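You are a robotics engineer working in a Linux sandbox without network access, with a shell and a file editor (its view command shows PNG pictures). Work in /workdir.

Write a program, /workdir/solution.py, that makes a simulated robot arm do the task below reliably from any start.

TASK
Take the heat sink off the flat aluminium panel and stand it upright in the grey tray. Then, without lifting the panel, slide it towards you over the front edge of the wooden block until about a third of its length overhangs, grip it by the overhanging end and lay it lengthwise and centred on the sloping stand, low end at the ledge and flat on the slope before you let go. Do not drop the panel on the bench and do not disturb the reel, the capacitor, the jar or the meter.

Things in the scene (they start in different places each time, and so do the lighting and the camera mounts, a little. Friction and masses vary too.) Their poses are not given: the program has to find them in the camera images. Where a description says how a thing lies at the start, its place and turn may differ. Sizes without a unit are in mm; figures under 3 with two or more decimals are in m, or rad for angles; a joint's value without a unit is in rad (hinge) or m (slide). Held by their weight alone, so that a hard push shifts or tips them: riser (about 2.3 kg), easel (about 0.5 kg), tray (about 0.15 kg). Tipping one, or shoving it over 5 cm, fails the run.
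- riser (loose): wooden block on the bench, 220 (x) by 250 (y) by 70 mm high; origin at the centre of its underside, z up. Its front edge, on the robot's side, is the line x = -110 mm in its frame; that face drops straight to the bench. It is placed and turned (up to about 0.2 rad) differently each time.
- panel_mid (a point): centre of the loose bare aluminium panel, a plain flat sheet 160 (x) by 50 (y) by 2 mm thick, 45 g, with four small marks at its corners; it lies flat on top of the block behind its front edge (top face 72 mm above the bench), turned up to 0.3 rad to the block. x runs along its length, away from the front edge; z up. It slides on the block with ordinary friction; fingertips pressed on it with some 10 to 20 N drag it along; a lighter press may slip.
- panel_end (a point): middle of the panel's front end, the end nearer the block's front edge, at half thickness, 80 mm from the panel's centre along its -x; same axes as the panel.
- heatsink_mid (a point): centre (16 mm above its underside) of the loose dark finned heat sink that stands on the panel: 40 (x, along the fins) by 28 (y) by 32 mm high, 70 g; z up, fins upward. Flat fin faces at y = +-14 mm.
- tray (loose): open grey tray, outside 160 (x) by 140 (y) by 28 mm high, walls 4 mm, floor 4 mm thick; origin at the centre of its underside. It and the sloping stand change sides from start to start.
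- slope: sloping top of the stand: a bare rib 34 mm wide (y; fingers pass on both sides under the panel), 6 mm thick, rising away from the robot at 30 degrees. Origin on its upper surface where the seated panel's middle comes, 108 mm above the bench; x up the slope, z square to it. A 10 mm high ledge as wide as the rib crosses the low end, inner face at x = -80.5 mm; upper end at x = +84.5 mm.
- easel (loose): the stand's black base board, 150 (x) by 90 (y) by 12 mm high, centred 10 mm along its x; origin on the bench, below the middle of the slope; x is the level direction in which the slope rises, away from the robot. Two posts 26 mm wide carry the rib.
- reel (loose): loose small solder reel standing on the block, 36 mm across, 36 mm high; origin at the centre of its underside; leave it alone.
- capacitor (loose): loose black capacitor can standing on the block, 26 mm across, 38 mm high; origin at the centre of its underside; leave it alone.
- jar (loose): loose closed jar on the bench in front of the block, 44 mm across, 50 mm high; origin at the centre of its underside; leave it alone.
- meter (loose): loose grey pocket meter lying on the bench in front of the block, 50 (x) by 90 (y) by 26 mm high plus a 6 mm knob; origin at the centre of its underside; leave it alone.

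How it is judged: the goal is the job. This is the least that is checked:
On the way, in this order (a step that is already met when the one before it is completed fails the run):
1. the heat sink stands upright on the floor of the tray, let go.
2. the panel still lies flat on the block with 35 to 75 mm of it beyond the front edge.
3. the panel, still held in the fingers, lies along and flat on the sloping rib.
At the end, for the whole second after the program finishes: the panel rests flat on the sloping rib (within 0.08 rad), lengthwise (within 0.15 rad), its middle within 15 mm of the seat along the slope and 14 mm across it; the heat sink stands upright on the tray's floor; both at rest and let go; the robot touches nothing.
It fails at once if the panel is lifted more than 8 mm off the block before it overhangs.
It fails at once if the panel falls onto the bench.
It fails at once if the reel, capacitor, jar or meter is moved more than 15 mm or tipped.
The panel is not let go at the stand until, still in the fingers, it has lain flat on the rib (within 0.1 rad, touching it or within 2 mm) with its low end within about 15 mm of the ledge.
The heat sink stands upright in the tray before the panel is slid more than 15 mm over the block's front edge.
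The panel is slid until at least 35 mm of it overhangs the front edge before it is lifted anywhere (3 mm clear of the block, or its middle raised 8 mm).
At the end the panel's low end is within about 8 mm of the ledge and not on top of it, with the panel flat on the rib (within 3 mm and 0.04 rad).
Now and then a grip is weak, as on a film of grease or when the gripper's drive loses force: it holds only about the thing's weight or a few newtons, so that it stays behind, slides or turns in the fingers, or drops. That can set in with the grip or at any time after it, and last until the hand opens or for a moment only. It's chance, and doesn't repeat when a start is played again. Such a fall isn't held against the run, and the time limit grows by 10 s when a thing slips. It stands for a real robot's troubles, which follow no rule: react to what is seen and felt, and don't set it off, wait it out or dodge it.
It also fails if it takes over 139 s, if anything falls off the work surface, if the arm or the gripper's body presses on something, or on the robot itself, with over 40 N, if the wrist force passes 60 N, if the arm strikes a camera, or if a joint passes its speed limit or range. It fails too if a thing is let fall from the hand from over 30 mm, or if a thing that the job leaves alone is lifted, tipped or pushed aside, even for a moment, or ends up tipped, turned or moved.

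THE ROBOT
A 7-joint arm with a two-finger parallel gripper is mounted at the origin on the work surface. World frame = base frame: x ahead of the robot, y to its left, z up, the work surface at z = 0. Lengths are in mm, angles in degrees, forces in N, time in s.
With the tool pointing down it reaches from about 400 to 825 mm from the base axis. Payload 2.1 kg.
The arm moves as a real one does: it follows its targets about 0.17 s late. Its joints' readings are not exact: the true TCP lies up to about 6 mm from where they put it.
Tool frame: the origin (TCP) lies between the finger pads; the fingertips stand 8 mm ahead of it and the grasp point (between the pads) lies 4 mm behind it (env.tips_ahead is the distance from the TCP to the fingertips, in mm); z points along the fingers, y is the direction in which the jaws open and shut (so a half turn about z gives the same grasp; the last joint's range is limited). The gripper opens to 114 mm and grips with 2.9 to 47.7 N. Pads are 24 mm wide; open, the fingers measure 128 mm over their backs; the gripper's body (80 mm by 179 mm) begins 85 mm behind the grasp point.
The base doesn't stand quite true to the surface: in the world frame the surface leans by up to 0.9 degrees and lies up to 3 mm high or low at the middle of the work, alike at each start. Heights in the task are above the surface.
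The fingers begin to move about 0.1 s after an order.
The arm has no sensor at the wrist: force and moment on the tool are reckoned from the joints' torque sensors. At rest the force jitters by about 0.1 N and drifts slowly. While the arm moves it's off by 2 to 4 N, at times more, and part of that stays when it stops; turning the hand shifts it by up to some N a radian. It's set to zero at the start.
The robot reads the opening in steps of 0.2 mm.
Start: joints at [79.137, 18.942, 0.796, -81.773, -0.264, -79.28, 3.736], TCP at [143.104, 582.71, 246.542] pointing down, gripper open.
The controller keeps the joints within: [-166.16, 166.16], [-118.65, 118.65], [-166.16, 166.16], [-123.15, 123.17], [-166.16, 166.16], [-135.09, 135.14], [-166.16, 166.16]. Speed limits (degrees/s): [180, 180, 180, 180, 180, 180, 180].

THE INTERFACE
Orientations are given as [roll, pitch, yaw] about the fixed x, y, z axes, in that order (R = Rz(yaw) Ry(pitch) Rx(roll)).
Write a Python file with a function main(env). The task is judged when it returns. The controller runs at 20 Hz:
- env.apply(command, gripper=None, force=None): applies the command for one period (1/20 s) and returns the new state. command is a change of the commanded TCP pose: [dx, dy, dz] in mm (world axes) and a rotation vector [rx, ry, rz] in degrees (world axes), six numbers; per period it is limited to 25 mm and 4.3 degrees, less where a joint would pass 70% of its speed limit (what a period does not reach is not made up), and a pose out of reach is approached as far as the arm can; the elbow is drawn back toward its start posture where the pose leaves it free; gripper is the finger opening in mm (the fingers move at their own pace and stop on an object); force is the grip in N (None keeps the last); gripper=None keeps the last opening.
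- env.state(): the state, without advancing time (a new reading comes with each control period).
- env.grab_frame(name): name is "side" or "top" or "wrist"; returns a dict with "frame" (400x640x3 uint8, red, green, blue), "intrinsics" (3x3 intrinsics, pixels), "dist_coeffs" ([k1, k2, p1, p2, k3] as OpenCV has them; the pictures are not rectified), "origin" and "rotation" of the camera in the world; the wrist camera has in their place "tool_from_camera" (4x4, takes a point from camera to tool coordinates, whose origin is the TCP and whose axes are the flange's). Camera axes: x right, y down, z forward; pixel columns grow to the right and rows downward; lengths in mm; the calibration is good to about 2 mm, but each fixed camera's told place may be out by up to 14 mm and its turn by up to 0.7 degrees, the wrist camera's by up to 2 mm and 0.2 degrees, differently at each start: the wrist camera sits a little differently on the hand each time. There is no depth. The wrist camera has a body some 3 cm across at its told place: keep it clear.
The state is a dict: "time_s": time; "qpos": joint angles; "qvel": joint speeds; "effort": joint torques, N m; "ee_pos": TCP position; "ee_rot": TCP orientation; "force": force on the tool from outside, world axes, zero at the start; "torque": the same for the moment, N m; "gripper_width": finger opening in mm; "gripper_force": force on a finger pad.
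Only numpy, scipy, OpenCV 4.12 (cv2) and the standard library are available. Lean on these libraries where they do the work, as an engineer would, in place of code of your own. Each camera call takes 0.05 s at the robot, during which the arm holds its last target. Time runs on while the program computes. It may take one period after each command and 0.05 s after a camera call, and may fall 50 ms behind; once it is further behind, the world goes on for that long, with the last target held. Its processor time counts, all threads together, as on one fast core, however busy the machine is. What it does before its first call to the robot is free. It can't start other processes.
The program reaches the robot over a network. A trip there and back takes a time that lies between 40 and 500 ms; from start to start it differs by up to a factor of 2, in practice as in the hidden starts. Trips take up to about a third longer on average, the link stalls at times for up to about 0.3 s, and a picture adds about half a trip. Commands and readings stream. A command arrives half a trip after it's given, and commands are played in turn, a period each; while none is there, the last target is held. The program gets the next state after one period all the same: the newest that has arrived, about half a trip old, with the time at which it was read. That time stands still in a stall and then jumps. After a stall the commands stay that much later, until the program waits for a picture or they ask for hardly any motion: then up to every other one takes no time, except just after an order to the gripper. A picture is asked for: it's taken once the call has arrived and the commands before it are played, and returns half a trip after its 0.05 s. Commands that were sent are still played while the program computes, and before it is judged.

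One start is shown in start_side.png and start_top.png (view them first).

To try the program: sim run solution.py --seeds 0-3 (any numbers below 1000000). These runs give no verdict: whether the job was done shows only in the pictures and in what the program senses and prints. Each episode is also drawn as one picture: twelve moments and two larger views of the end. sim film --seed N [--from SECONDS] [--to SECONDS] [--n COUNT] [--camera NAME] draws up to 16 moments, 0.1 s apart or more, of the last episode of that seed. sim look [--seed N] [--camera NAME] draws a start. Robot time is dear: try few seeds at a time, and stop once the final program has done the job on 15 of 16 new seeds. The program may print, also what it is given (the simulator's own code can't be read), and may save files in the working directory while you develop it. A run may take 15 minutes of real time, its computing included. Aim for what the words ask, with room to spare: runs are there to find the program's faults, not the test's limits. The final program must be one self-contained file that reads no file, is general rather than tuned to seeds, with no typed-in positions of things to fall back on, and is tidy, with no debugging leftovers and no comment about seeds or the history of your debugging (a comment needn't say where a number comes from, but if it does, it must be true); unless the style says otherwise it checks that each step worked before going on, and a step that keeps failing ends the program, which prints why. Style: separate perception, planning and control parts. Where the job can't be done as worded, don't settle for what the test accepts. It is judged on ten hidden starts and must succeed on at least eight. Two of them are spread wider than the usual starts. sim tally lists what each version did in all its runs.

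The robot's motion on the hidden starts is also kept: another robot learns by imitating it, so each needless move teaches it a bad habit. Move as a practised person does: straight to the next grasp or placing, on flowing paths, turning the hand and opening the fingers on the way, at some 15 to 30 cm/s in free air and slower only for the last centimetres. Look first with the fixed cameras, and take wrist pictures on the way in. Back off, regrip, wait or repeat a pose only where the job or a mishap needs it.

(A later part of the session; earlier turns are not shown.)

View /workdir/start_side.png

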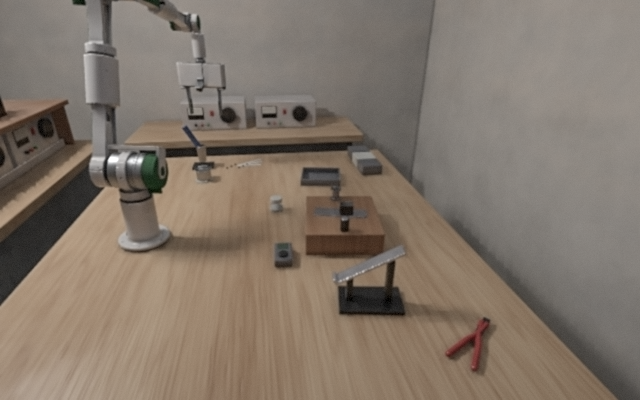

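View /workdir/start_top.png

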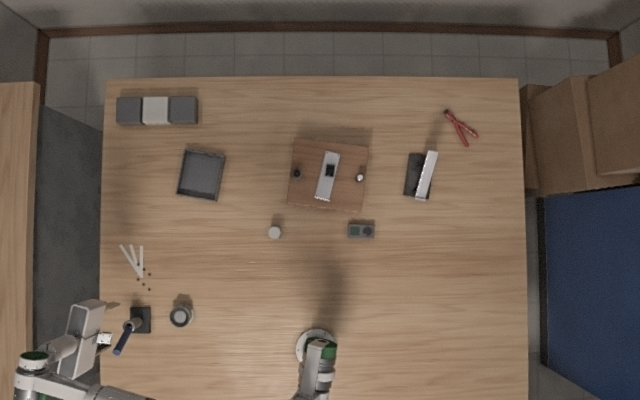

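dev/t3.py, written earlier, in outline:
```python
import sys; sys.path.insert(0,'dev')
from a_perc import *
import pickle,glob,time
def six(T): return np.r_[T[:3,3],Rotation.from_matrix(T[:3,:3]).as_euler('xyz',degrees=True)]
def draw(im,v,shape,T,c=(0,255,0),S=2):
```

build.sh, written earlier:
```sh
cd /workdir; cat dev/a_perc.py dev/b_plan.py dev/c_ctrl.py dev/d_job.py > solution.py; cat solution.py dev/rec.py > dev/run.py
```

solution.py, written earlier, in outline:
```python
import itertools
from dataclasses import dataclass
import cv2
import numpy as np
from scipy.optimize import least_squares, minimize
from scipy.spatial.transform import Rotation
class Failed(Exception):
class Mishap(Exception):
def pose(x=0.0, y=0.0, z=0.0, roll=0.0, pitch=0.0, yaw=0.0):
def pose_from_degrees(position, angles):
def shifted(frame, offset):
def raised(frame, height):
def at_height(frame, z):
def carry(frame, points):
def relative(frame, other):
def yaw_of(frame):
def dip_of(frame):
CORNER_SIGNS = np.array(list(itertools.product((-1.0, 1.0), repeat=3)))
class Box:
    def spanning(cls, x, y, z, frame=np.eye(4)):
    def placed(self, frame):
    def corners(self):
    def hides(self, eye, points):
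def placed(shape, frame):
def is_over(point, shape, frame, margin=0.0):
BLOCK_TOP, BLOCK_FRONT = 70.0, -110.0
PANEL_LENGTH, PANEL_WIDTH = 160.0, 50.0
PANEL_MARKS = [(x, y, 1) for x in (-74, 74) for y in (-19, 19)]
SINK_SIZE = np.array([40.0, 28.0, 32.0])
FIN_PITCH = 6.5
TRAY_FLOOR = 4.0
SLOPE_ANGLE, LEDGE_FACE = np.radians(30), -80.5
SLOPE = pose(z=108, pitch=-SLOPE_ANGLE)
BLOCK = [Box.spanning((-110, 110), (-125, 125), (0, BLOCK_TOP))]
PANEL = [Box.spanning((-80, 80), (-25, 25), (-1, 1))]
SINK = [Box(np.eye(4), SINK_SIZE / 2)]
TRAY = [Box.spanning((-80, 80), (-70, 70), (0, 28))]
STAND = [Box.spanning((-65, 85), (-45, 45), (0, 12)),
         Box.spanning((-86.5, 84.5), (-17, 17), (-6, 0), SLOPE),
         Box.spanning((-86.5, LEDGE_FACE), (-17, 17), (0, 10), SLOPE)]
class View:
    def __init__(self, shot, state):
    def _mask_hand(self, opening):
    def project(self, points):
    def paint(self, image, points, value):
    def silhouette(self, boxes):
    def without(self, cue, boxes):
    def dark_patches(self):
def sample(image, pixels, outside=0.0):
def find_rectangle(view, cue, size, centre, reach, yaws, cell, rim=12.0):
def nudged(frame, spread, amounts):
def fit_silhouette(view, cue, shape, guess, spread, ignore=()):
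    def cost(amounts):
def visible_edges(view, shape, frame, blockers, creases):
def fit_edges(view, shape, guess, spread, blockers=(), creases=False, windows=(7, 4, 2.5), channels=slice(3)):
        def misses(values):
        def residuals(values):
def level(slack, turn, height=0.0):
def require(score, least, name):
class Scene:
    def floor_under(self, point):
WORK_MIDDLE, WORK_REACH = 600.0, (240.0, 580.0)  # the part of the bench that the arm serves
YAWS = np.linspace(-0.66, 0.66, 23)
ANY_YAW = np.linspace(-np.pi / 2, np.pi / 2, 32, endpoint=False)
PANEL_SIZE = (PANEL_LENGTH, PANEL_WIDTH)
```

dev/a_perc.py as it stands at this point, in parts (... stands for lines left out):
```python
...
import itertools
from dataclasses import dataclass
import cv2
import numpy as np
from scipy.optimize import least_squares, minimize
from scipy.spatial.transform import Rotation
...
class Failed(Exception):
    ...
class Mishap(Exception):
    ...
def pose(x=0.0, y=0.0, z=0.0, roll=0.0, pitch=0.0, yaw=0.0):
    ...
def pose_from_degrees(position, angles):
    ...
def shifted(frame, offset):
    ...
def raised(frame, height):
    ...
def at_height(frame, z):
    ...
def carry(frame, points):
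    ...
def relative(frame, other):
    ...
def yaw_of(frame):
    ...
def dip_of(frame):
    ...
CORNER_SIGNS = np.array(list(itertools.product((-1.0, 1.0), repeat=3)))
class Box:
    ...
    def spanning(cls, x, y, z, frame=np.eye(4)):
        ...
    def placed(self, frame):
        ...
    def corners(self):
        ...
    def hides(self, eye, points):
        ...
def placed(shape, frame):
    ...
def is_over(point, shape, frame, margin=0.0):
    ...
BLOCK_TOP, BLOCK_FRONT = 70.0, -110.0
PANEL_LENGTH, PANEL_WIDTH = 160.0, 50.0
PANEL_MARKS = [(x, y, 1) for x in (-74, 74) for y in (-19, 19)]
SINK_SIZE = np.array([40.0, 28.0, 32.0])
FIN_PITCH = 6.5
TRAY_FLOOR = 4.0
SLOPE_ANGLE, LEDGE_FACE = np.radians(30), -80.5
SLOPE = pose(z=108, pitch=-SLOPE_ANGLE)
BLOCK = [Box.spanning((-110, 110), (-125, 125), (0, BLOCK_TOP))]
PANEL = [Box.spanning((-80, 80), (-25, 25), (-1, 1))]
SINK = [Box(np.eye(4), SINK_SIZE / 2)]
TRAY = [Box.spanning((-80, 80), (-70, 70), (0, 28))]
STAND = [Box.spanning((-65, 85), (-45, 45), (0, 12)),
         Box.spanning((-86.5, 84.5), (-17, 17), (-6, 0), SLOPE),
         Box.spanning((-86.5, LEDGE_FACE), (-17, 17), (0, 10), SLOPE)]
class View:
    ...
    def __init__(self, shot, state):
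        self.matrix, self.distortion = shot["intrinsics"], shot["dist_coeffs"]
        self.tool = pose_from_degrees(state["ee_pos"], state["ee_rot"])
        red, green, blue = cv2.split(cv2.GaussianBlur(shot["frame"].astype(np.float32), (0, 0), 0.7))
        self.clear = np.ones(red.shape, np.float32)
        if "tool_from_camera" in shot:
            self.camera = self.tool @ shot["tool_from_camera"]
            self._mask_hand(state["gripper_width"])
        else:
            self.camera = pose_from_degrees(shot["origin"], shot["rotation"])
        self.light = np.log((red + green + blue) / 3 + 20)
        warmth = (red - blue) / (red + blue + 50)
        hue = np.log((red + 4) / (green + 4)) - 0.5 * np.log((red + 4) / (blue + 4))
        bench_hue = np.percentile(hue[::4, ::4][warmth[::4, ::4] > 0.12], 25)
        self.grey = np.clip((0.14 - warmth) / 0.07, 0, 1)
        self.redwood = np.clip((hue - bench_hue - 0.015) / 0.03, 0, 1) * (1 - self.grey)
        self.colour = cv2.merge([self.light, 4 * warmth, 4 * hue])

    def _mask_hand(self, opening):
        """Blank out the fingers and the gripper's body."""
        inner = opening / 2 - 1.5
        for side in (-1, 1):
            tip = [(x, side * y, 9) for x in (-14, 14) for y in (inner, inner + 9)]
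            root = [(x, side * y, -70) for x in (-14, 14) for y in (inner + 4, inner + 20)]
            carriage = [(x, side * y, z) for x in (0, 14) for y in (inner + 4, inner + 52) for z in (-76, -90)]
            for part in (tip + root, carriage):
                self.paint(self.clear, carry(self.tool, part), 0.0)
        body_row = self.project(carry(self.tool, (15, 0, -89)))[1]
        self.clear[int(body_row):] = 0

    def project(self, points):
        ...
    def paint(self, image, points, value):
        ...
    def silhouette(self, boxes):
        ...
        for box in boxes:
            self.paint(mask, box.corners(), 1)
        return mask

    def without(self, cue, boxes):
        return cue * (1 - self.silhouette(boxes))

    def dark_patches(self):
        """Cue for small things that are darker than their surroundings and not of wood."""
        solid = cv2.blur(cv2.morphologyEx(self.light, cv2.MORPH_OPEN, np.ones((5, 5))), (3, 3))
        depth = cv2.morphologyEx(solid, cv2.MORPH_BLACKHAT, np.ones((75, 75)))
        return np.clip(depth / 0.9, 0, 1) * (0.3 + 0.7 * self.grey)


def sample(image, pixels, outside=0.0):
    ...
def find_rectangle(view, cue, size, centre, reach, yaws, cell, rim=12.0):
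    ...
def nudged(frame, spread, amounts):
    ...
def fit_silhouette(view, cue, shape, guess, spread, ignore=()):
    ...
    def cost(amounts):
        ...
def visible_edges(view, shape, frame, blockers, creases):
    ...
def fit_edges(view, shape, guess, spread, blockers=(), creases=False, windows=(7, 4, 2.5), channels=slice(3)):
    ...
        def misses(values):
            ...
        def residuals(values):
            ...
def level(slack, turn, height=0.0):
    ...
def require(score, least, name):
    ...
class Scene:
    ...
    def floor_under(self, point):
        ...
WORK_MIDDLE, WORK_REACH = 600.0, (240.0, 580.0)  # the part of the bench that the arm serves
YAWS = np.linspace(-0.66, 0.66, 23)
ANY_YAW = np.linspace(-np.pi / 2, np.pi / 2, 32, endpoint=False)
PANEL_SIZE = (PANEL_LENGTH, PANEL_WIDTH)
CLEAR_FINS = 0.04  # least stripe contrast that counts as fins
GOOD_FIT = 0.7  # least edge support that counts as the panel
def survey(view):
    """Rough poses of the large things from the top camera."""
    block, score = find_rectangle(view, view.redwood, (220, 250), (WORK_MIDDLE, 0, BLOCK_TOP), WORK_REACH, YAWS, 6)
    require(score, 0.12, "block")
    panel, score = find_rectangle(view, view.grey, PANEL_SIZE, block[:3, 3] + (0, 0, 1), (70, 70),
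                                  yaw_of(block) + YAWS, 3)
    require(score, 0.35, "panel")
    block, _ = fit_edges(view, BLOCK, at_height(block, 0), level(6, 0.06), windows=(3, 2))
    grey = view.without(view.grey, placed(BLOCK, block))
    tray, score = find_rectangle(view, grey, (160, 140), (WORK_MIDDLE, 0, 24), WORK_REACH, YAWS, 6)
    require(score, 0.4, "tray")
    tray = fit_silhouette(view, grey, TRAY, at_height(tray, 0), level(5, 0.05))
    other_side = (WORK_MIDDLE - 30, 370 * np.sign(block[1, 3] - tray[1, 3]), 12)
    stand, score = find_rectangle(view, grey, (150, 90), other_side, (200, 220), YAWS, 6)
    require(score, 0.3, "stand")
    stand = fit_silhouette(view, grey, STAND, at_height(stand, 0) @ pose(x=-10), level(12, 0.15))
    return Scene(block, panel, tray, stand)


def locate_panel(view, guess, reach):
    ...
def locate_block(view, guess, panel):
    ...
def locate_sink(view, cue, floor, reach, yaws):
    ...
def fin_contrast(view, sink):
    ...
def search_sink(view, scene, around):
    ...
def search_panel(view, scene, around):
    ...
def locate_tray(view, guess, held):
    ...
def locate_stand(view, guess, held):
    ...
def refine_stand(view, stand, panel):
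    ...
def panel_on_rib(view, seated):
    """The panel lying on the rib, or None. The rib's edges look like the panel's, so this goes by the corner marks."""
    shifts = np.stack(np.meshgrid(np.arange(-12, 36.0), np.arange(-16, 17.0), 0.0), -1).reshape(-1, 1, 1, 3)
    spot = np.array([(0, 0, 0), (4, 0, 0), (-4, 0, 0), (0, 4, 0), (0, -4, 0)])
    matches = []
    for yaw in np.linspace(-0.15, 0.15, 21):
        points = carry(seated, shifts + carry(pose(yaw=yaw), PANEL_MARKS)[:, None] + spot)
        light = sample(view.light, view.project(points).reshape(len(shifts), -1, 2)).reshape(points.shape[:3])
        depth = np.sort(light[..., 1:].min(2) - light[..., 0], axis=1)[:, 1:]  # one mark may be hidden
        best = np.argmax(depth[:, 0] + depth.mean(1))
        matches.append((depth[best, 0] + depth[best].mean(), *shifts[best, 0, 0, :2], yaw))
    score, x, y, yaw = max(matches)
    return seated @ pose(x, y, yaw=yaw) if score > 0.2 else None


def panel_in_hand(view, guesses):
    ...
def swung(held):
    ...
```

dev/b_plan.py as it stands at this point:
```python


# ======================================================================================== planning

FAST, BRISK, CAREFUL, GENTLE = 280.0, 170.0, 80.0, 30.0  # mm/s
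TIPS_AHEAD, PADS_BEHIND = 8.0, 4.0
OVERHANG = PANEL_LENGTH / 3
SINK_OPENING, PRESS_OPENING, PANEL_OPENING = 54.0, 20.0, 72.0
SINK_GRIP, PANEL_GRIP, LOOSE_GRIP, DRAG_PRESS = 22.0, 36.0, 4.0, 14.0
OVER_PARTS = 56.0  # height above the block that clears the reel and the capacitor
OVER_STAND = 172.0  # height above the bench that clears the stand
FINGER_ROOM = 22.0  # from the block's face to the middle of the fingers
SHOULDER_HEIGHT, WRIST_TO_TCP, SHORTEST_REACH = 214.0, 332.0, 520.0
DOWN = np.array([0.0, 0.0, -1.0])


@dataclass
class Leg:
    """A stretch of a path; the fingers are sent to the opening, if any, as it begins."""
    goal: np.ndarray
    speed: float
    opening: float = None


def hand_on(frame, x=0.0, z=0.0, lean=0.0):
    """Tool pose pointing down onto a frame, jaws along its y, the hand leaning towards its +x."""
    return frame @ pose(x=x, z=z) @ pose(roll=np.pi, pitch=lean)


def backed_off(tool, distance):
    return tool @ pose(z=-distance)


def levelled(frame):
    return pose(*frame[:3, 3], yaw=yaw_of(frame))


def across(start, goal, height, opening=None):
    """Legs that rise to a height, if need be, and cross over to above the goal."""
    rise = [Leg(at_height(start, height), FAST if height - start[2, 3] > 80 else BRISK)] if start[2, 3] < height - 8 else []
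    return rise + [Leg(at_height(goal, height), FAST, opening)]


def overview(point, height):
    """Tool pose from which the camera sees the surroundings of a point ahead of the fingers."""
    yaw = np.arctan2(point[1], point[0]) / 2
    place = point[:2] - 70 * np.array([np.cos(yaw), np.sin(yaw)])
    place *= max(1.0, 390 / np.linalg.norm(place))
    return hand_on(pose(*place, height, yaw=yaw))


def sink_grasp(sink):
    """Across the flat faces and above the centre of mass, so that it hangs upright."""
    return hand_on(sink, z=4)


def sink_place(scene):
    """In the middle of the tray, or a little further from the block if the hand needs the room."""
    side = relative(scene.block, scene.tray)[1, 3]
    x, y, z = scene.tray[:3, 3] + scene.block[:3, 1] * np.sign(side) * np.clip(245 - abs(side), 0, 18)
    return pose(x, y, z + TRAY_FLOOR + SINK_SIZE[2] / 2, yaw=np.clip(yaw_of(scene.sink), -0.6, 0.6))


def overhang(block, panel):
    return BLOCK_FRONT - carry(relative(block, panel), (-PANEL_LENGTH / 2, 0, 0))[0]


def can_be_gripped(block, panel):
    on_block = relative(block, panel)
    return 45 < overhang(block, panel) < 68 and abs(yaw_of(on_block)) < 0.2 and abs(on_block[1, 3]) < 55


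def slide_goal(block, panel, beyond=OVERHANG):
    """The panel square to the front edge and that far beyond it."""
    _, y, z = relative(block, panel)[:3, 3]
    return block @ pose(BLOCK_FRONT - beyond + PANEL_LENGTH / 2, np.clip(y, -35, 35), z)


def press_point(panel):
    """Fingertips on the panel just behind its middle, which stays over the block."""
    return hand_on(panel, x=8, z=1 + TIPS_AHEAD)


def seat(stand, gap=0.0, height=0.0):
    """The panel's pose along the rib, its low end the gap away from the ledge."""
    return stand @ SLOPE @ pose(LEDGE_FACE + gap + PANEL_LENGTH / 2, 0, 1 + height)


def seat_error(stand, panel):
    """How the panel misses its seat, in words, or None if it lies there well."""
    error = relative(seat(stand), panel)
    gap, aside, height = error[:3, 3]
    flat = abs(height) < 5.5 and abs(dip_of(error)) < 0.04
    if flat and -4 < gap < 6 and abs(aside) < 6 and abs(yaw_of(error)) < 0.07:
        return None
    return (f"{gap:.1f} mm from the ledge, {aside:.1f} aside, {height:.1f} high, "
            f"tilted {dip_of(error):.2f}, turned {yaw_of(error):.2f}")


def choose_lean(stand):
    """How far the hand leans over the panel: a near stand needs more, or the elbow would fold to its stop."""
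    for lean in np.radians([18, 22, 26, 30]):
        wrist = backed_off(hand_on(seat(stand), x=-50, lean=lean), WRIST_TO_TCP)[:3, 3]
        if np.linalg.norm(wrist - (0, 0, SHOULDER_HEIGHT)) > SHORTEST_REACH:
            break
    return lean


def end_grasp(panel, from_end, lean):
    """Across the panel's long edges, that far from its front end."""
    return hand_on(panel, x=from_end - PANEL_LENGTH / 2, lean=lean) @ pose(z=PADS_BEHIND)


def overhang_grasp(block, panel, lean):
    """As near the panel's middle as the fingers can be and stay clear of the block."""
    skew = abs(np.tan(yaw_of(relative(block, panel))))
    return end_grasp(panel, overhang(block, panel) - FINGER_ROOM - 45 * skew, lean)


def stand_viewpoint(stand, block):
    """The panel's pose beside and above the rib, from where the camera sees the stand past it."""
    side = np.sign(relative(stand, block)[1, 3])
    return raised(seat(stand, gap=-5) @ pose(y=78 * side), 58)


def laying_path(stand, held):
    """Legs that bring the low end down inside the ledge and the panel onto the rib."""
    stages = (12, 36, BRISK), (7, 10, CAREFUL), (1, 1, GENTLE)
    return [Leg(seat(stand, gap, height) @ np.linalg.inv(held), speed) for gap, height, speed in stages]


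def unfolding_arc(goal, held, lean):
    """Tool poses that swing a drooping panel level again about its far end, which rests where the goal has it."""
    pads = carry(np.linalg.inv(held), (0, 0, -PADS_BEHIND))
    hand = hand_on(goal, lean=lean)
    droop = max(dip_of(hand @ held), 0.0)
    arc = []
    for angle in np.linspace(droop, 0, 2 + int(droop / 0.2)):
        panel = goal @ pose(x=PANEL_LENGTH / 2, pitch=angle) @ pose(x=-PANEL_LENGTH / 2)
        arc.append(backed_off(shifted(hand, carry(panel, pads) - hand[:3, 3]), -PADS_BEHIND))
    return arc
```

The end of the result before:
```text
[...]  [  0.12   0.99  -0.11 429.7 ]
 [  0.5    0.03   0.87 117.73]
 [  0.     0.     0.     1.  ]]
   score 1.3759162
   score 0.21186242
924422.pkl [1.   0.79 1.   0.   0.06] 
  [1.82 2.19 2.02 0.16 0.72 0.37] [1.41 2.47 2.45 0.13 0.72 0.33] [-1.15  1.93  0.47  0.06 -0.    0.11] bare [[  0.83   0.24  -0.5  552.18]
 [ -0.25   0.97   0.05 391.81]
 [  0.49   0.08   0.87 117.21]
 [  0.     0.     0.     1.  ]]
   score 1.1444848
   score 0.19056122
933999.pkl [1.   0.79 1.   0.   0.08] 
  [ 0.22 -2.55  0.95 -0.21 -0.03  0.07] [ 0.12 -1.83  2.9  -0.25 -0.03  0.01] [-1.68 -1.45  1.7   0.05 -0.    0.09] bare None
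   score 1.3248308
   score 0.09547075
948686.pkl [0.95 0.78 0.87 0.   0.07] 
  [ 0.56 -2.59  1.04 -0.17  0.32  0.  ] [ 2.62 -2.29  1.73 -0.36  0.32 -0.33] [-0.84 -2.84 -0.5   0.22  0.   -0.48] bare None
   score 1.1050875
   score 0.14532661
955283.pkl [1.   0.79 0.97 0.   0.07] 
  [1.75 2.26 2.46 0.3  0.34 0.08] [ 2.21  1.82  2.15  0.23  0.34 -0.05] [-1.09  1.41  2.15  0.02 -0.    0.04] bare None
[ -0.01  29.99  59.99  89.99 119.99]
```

```bash
cd /workdir; sed -i 's/if score > 0.2 else None/if score > 0.45 else None/' dev/a_perc.py; sh dev/build.sh; sim run dev/run.py --seeds 12-17
```

```bash
cd /workdir; mkdir -p dev/tops; for s in $(seq 100 147); do p=$(sim look --seed $s --camera top | awk '{print $2}'); mv $p dev/tops/$s.png; done
cat > dev/t9.py <<'E'
import sys; sys.path.insert(0,'dev'); sys.path.insert(0,'.')
from t3 import six,draw,big,pickle,glob,time
import solution as S
from solution import *
d=pickle.load(open(sorted(glob.glob('dev/data/p0*'))[0],'rb'))
sc_=[]
S.require=lambda s,l,n: sc_.append(round(s,2))
ims=[];P=[]
for f in sorted(glob.glob('dev/tops/*.png')):
    sh=dict(d['top']); sh['frame']=cv2.imread(f)[...,::-1].copy(); v=View(sh,d['s']); sc=survey(v)
    im=sh['frame'][...,::-1].copy()
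    for shp,T in zip((BLOCK,PANEL,TRAY,STAND),(sc.block,sc.panel,sc.tray,sc.stand)): 
        for p in visible_edges(v,shp,T,[],True)[1][::2]: im[int(p[1]+.5),int(p[0]+.5)]=(0,255,0)
    ims.append(im[105:255,150:480]); P.append(np.r_[six(sc.block)[[0,1,5]],six(sc.tray)[[0,1]],six(sc.stand)[[0,1,5]],np.degrees(choose_lean(sc.stand))])
print(np.reshape(sc_,(-1,4)).min(0)); print(np.min(P,0),np.max(P,0))
cv2.imwrite('dev/m.png',np.vstack([np.hstack(ims[i:i+6]) for i in range(0,48,6)]))
E
python3 dev/t9.py
```

View /workdir/dev/m.png

```text
seed 12: ran (31.3 s, 0.3 s of it while the program computed)
  peaks (forces smoothed over 0.04 s; joint_speed as a share of its limit): {'wrist_N': 17.25, 'joint_speed': 0.3}
  printed:
     12.8 s  the heat sink stands in the tray
     19.7 s  the panel overhangs by 52 mm
     29.7 s  the panel lies on the stand, -1.1 mm from the ledge and 0.8 mm aside
    LOG /workdir/dev/data/r_1799221455657.pkl
seed 13: ran (29.58 s, 0.37 s of it while the program computed)
  peaks (forces smoothed over 0.04 s; joint_speed as a share of its limit): {'wrist_N': 15.27, 'joint_speed': 0.31}
  printed:
     10.9 s  the heat sink stands in the tray
     17.1 s  the panel overhangs by 54 mm
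     28.1 s  the panel lies on the stand, -0.3 mm from the ledge and -2.0 mm aside
    LOG /workdir/dev/data/r_1799221455974.pkl
seed 14: ran (30.23 s, 0.47 s of it while the program computed)
  peaks (forces smoothed over 0.04 s; joint_speed as a share of its limit): {'wrist_N': 15.23, 'joint_speed': 0.3}
  printed:
     11.8 s  the heat sink stands in the tray
     18.4 s  the panel overhangs by 52 mm
     28.6 s  the panel lies on the stand, -1.2 mm from the ledge and -1.3 mm aside
    LOG /workdir/dev/data/r_1799221457587.pkl
seed 15: ran (28.24 s, 0.37 s of it while the program computed)
  peaks (forces smoothed over 0.04 s; joint_speed as a share of its limit): {'wrist_N': 15.59, 'joint_speed': 0.3}
  printed:
     10.8 s  the heat sink stands in the tray
     17.2 s  the panel overhangs by 52 mm
     26.7 s  the panel lies on the stand, -0.8 mm from the ledge and -0.3 mm aside
    LOG /workdir/dev/data/r_1799221458380.pkl
seed 16: ran (28.92 s, 0.38 s of it while the program computed)
  peaks (forces smoothed over 0.04 s; joint_speed as a share of its limit): {'wrist_N': 15.23, 'joint_speed': 0.4}
  printed:
     11.9 s  the heat sink stands in the tray
     18.8 s  the panel overhangs by 53 mm
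     27.4 s  the panel lies on the stand, -0.1 mm from the ledge and -0.7 mm aside
    LOG /workdir/dev/data/r_1799221483774.pkl
seed 17: ran (30.27 s, 0.29 s of it while the program computed)
  peaks (forces smoothed over 0.04 s; joint_speed as a share of its limit): {'wrist_N': 13.35, 'joint_speed': 0.31}
  printed:
     12.1 s  the heat sink stands in the tray
     19.4 s  the panel overhangs by 53 mm
     28.7 s  the panel lies on the stand, -0.9 mm from the ledge and 1.8 mm aside
    LOG /workdir/dev/data/r_1799221484485.pkl
seed 12 drawn, picture: /workdir/pics/film_16_12.png
seed 13 drawn, picture: /workdir/pics/film_16_13.png
seed 14 drawn, picture: /workdir/pics/film_16_14.png
seed 15 drawn, picture: /workdir/pics/film_16_15.png
seed 16 drawn, picture: /workdir/pics/film_16_16.png
seed 17 drawn, picture: /workdir/pics/film_16_17.png
6 run
```

```text
[0.12 0.   0.6  0.5 ]
[ 506.22 -424.4   -37.44  437.45 -424.96  423.19 -445.8   -18.08   18.  ] [718.02 157.9   11.25 635.07 461.67 660.52 449.51  17.61  30.  ]
```

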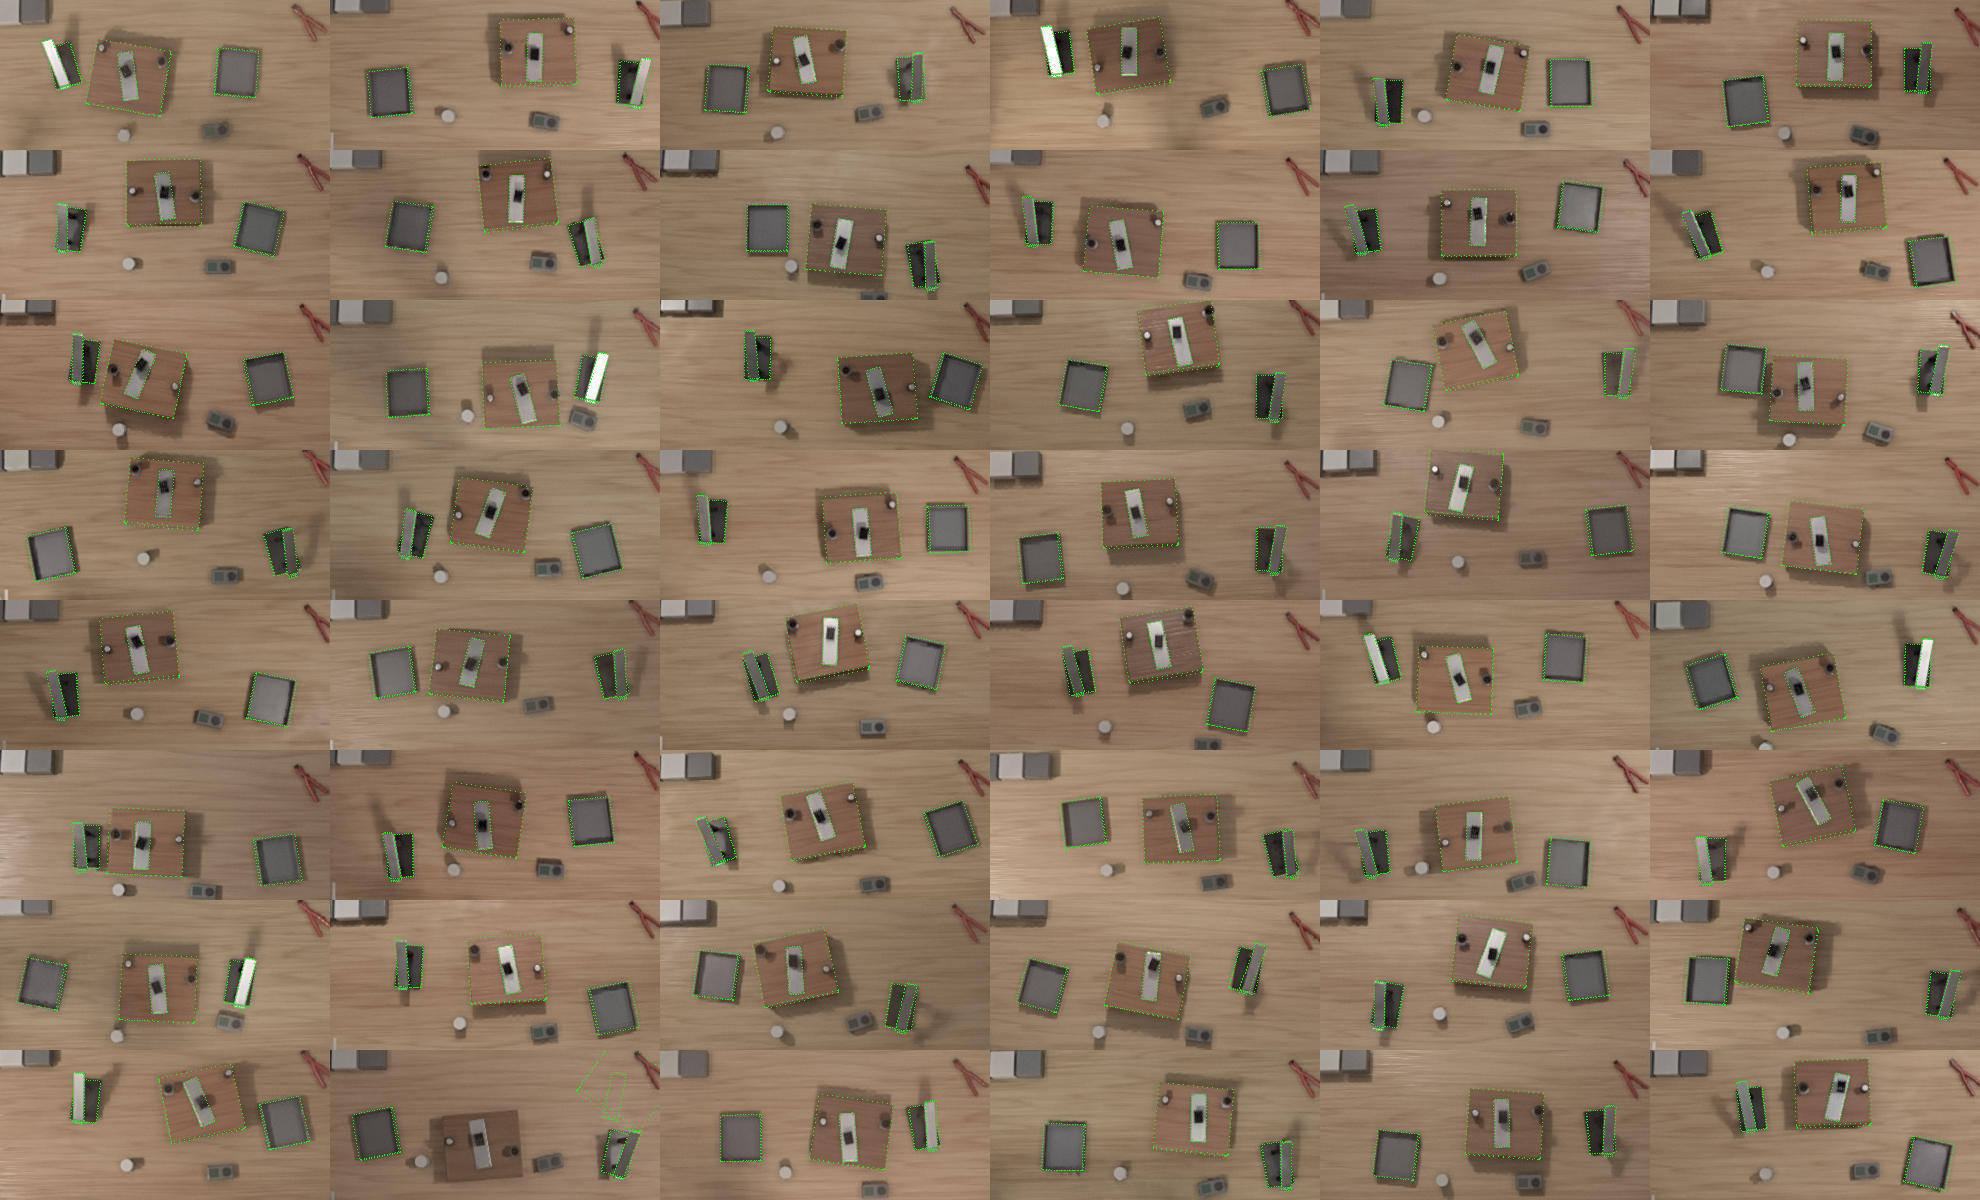

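```bash
cd /workdir; cat > dev/t10.py <<'E'
import sys; sys.path.insert(0,'dev'); sys.path.insert(0,'.')
from t3 import six,draw,big,pickle,glob,time
import solution as S
from solution import *
d=pickle.load(open(sorted(glob.glob('dev/data/p0*'))[0],'rb'))
S.require=lambda s,l,n: 0
R=[]
for f in sorted(glob.glob('dev/tops/*.png')):
    sh=dict(d['top']); sh['frame']=cv2.imread(f)[...,::-1].copy(); v=View(sh,d['s']); sc=survey(v)
    if '143' in f: sc.block=pose(490,-30,0,yaw=.03); sc.panel=pose(500,-20,71,yaw=.1); v143=v; im=sh['frame']
    med=lambda b: np.median(v.colour[v.silhouette(b)>0],0)/[1,4,4]
    be=np.median(v.colour[110:260,130:500].reshape(-1,3),0)/[1,4,4]
    R.append(np.r_[be,med(placed(BLOCK,sc.block))-be,med(placed(TRAY,sc.tray))[1],med(placed(PANEL,sc.panel))[1],med(placed(STAND,sc.stand)[1:2])[1],abs(relative(sc.block,sc.stand)[1,3])-125,abs(relative(sc.block,sc.tray)[1,3])-125])
np.set_printoptions(precision=3)
print('bench L,w,h | block diff | tray,panel,rib warmth | gaps'); print(np.percentile(R,[0,5,50,95,100],axis=0)); print(R[43])
g=lambda a: cv2.cvtColor(np.clip(a*255,0,255).astype(np.uint8),8)
cv2.imwrite('dev/m.png',np.vstack([np.hstack([im[...,::-1],g(v143.redwood)]),np.hstack([g(v143.colour[...,2]*2+.5),g(v143.colour[...,1]*.7)])]))
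E
python3 dev/t10.py
```

View /workdir/dev/m.png

```text
bench L,w,h | block diff | tray,panel,rib warmth | gaps
[[  4.88    0.144  -0.033  -0.365  -0.013   0.006   0.006   0.01    0.     77.56   81.149]
 [  4.887   0.148  -0.026  -0.257   0.001   0.023   0.009   0.023   0.01   96.485 116.55 ]
 [  4.957   0.16   -0.011  -0.176   0.029   0.043   0.023   0.033   0.038 202.925 224.08 ]
 [  4.993   0.172   0.006  -0.07    0.047   0.066   0.041   0.055   0.061 373.753 373.697]
 [  5.021   0.177   0.014  -0.052   0.054   0.07    0.046   0.176   0.072 456.514 389.986]]
[  4.9     0.16    0.005  -0.191   0.003   0.006   0.041   0.176   0.062 239.082 348.892]
```

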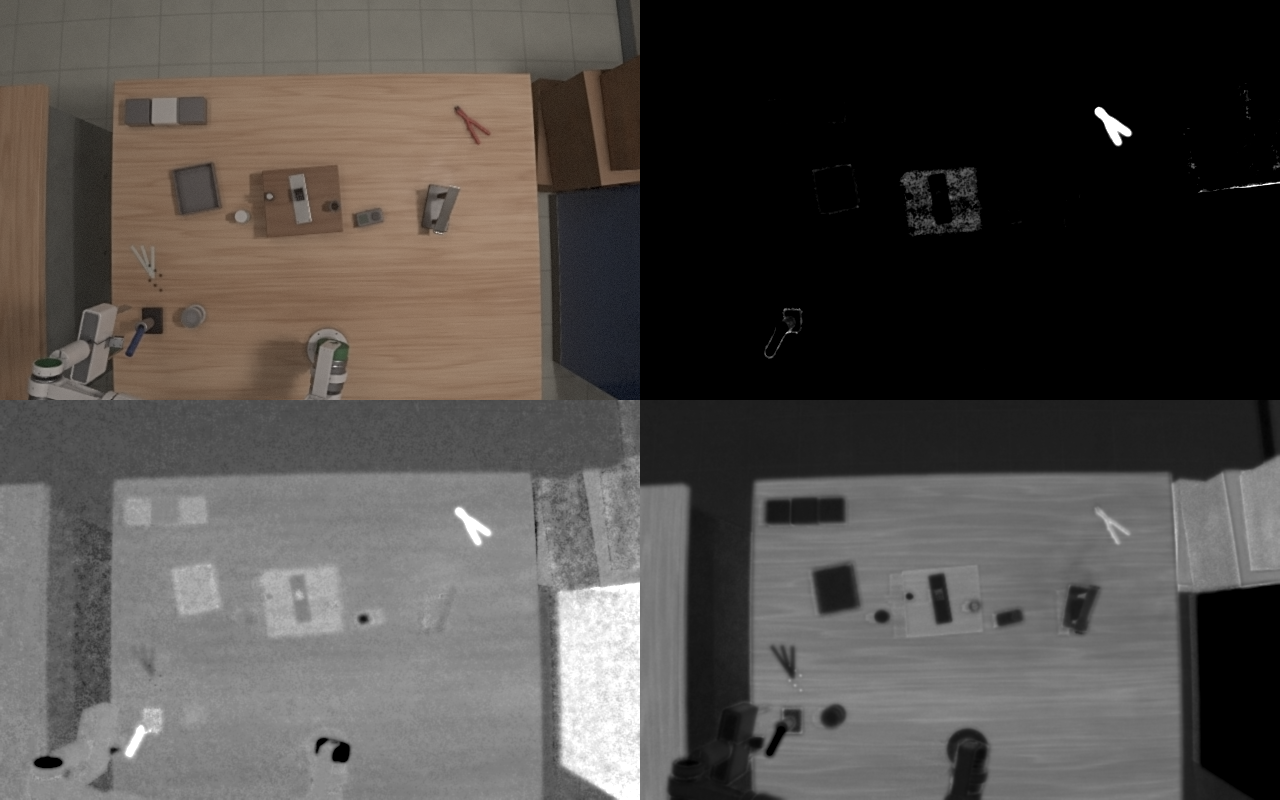

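```bash
cd /workdir; python3 - <<'E'
s=open('dev/a_perc.py').read()
a=s.index("        bench_hue = np"); b=s.index("    def _mask_hand")
s=s[:a]+'''        self.colour = cv2.merge([self.light, 4 * warmth, 4 * hue])
        self.wood = np.median(self.colour[::4, ::4][warmth[::4, ::4] > 0.11], axis=0)
        self.grey = np.clip((0.82 - self.colour[..., 1] / self.wood[1]) / 0.35, 0, 1)

'''+s[b:]
s=s.replace('''    def dark_patches(self):''','''    def block_wood(self):
        """Cue for the block, whose wood is redder and darker than the bench's."""
        light, _, hue = cv2.split(self.colour - self.wood)
        return (0.7 * np.clip(hue / 0.12, 0, 1) + 0.3 * np.clip(-light / 0.25, 0, 1)) * (1 - 0.7 * self.grey)

    def dark_patches(self):''')
a=s.index("    block, score = find_rectangle(view, view.redwood"); b=s.index("    block, _ = fit_edges(view, BLOCK, at_height(block, 0)")
s=s[:a]+'''    panel, score = find_rectangle(view, view.grey, PANEL_SIZE, (WORK_MIDDLE, 0, BLOCK_TOP + 1), (240, 300), YAWS, 4)
    require(score, 0.4, "panel")
    block, score = find_rectangle(view, view.block_wood(), (220, 250), panel[:3, 3] - (0, 0, 1), (60, 60), YAWS, 4)
    require(score, 0.08, "block")
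'''+s[b:]
open('dev/a_perc.py','w').write(s)
s=open('dev/b_plan.py').read()
s=s.replace("(12, 36, BRISK)","(13, 42, BRISK)").replace("pose(y=78 * side), 58)","pose(y=78 * side), 60)")
open('dev/b_plan.py','w').write(s)
E
sh dev/build.sh; python3 dev/t9.py
```

View /workdir/dev/m.png

```text
[0.68 0.23 0.68 0.51]
[ 498.9  -145.06  -30.2   436.8  -424.41  423.09 -444.35  -18.48   18.  ] [705.05 157.71  35.09 635.18 461.28 661.68 449.81  17.04  30.  ]
```

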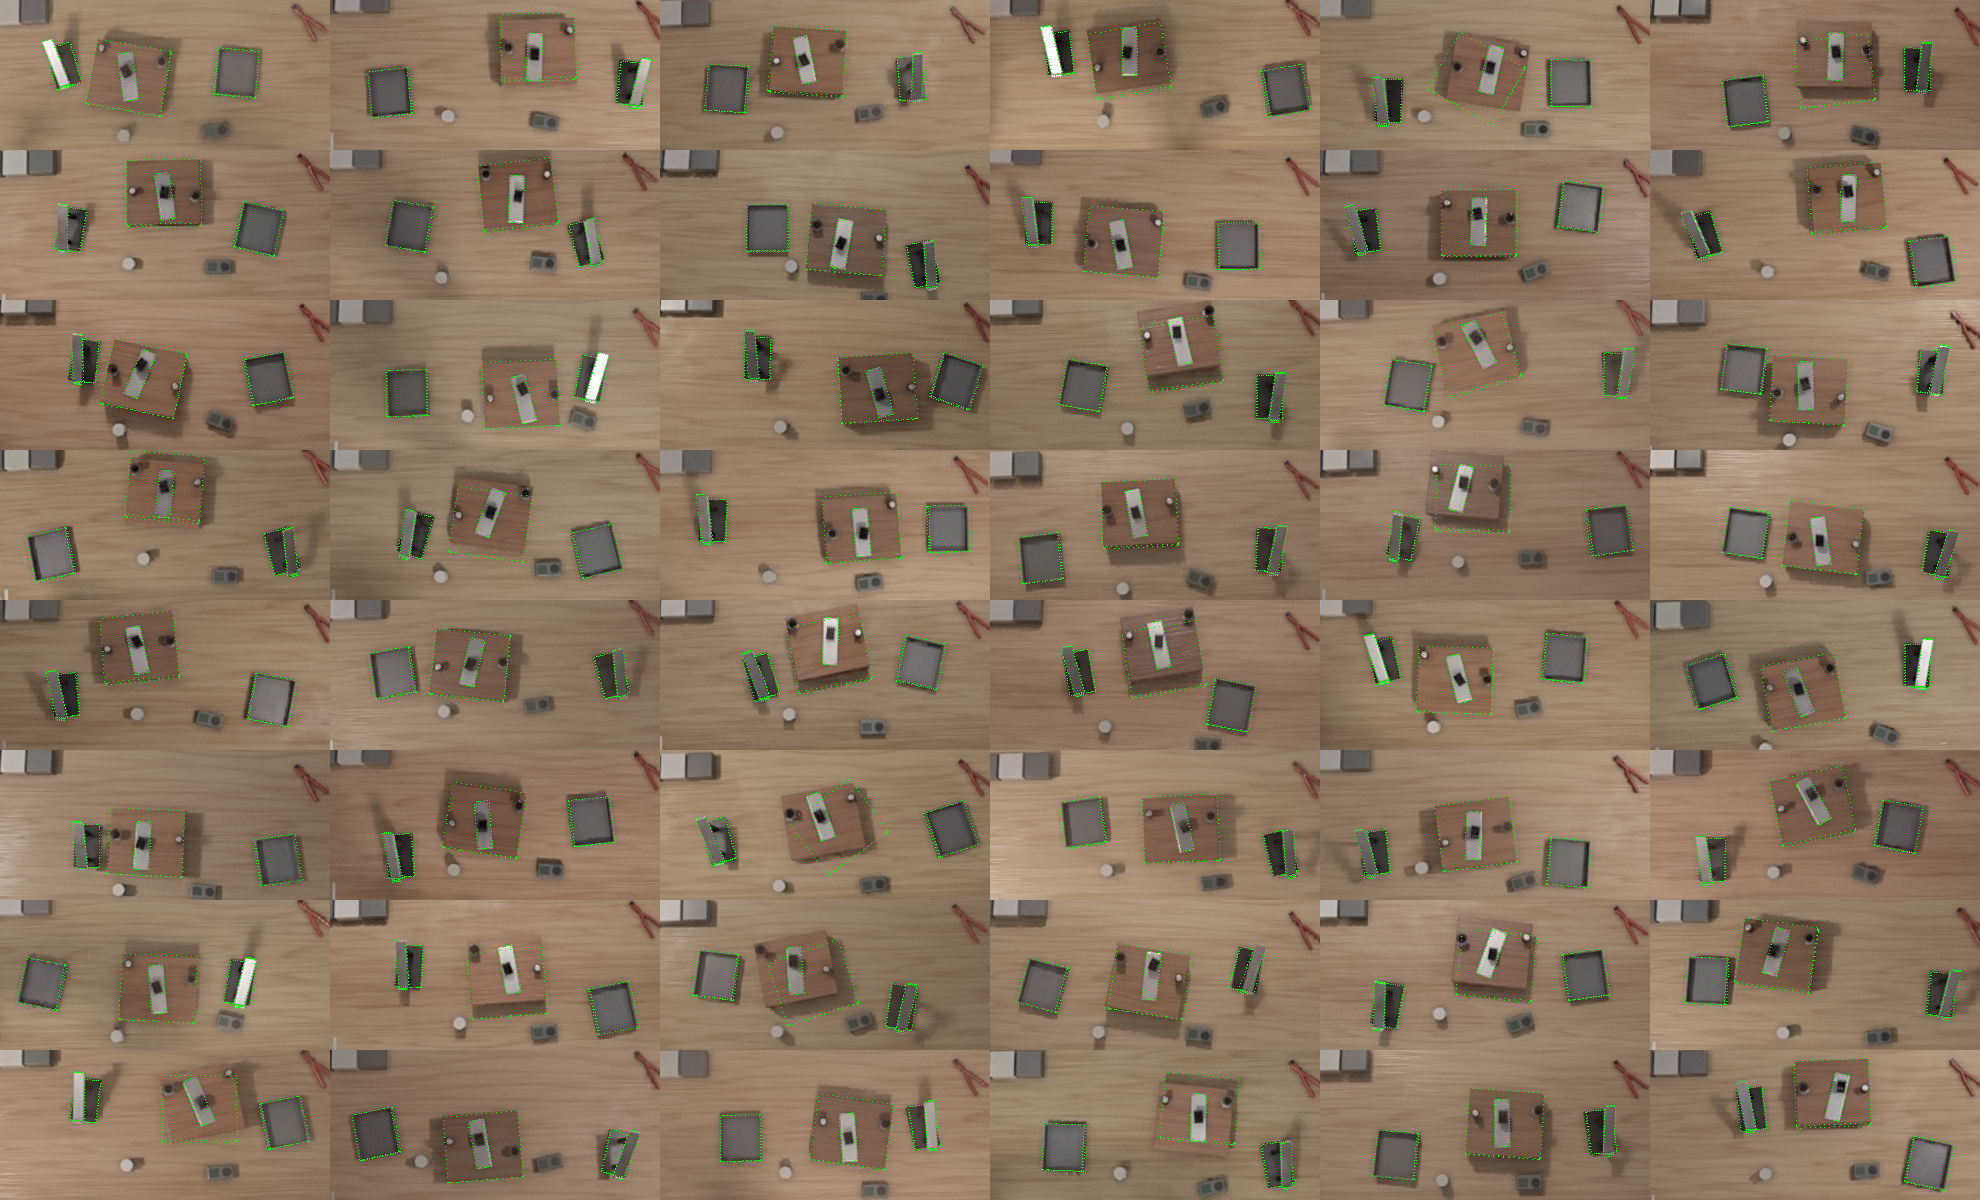

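```bash
cd /workdir; python3 - <<'E'
s=open('dev/a_perc.py').read()
a=s.index("    def block_wood"); b=s.index("    def dark_patches")
s=s[:a]+'''    def block_wood(self, panel):
        """Cue for the block, whose wood (sampled beside the panel) is redder than the bench's (sampled further out)."""
        hue, wood = self.colour[..., 2], self.grey < 0.1
        near, middle, far = (self.silhouette([Box(panel, np.array([x, y, 1.0]))]) > 0
                             for x, y in ((75, 65), (150, 170), (220, 240)))
        block, bench = np.median(hue[wood & near]), np.median(hue[wood & far & ~middle])
        share = np.clip(0.5 + 1.5 * ((hue - bench) / max(block - bench, 0.03) - 0.5), 0, 1)
        return share + (0.5 - share) * self.grey

'''+s[b:]
s=s.replace('''        self.wood = np.median(self.colour[::4, ::4][warmth[::4, ::4] > 0.11], axis=0)
        self.grey = np.clip((0.82 - self.colour[..., 1] / self.wood[1]) / 0.35, 0, 1)
''','''        thinned = warmth[::4, ::4]
        wood_warmth = min(float(np.median(thinned[thinned > 0.11])), 0.18)
        self.grey = np.clip((0.82 - warmth / wood_warmth) / 0.35, 0, 1)
''')
s=s.replace("view.block_wood(), (220, 250), panel[:3, 3] - (0, 0, 1), (60, 60), YAWS, 4)","view.block_wood(panel), (220, 250), panel[:3, 3] - (0, 0, 1), (60, 60), YAWS, 4)").replace('require(score, 0.08, "block")','require(score, 0.2, "block")')
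s=s.replace("level(6, 0.06), windows=(3, 2))","level(4, 0.04), windows=(2, 1.5))")
open('dev/a_perc.py','w').write(s)
E
sh dev/build.sh; python3 dev/t9.py
```

View /workdir/dev/m.png

```text
[0.68 0.53 0.68 0.51]
[ 498.77 -145.15  -12.86  436.8  -424.41  423.09 -444.35  -18.48   18.  ] [714.61 156.48  10.74 635.18 461.28 661.68 449.81  17.04  30.  ]
```

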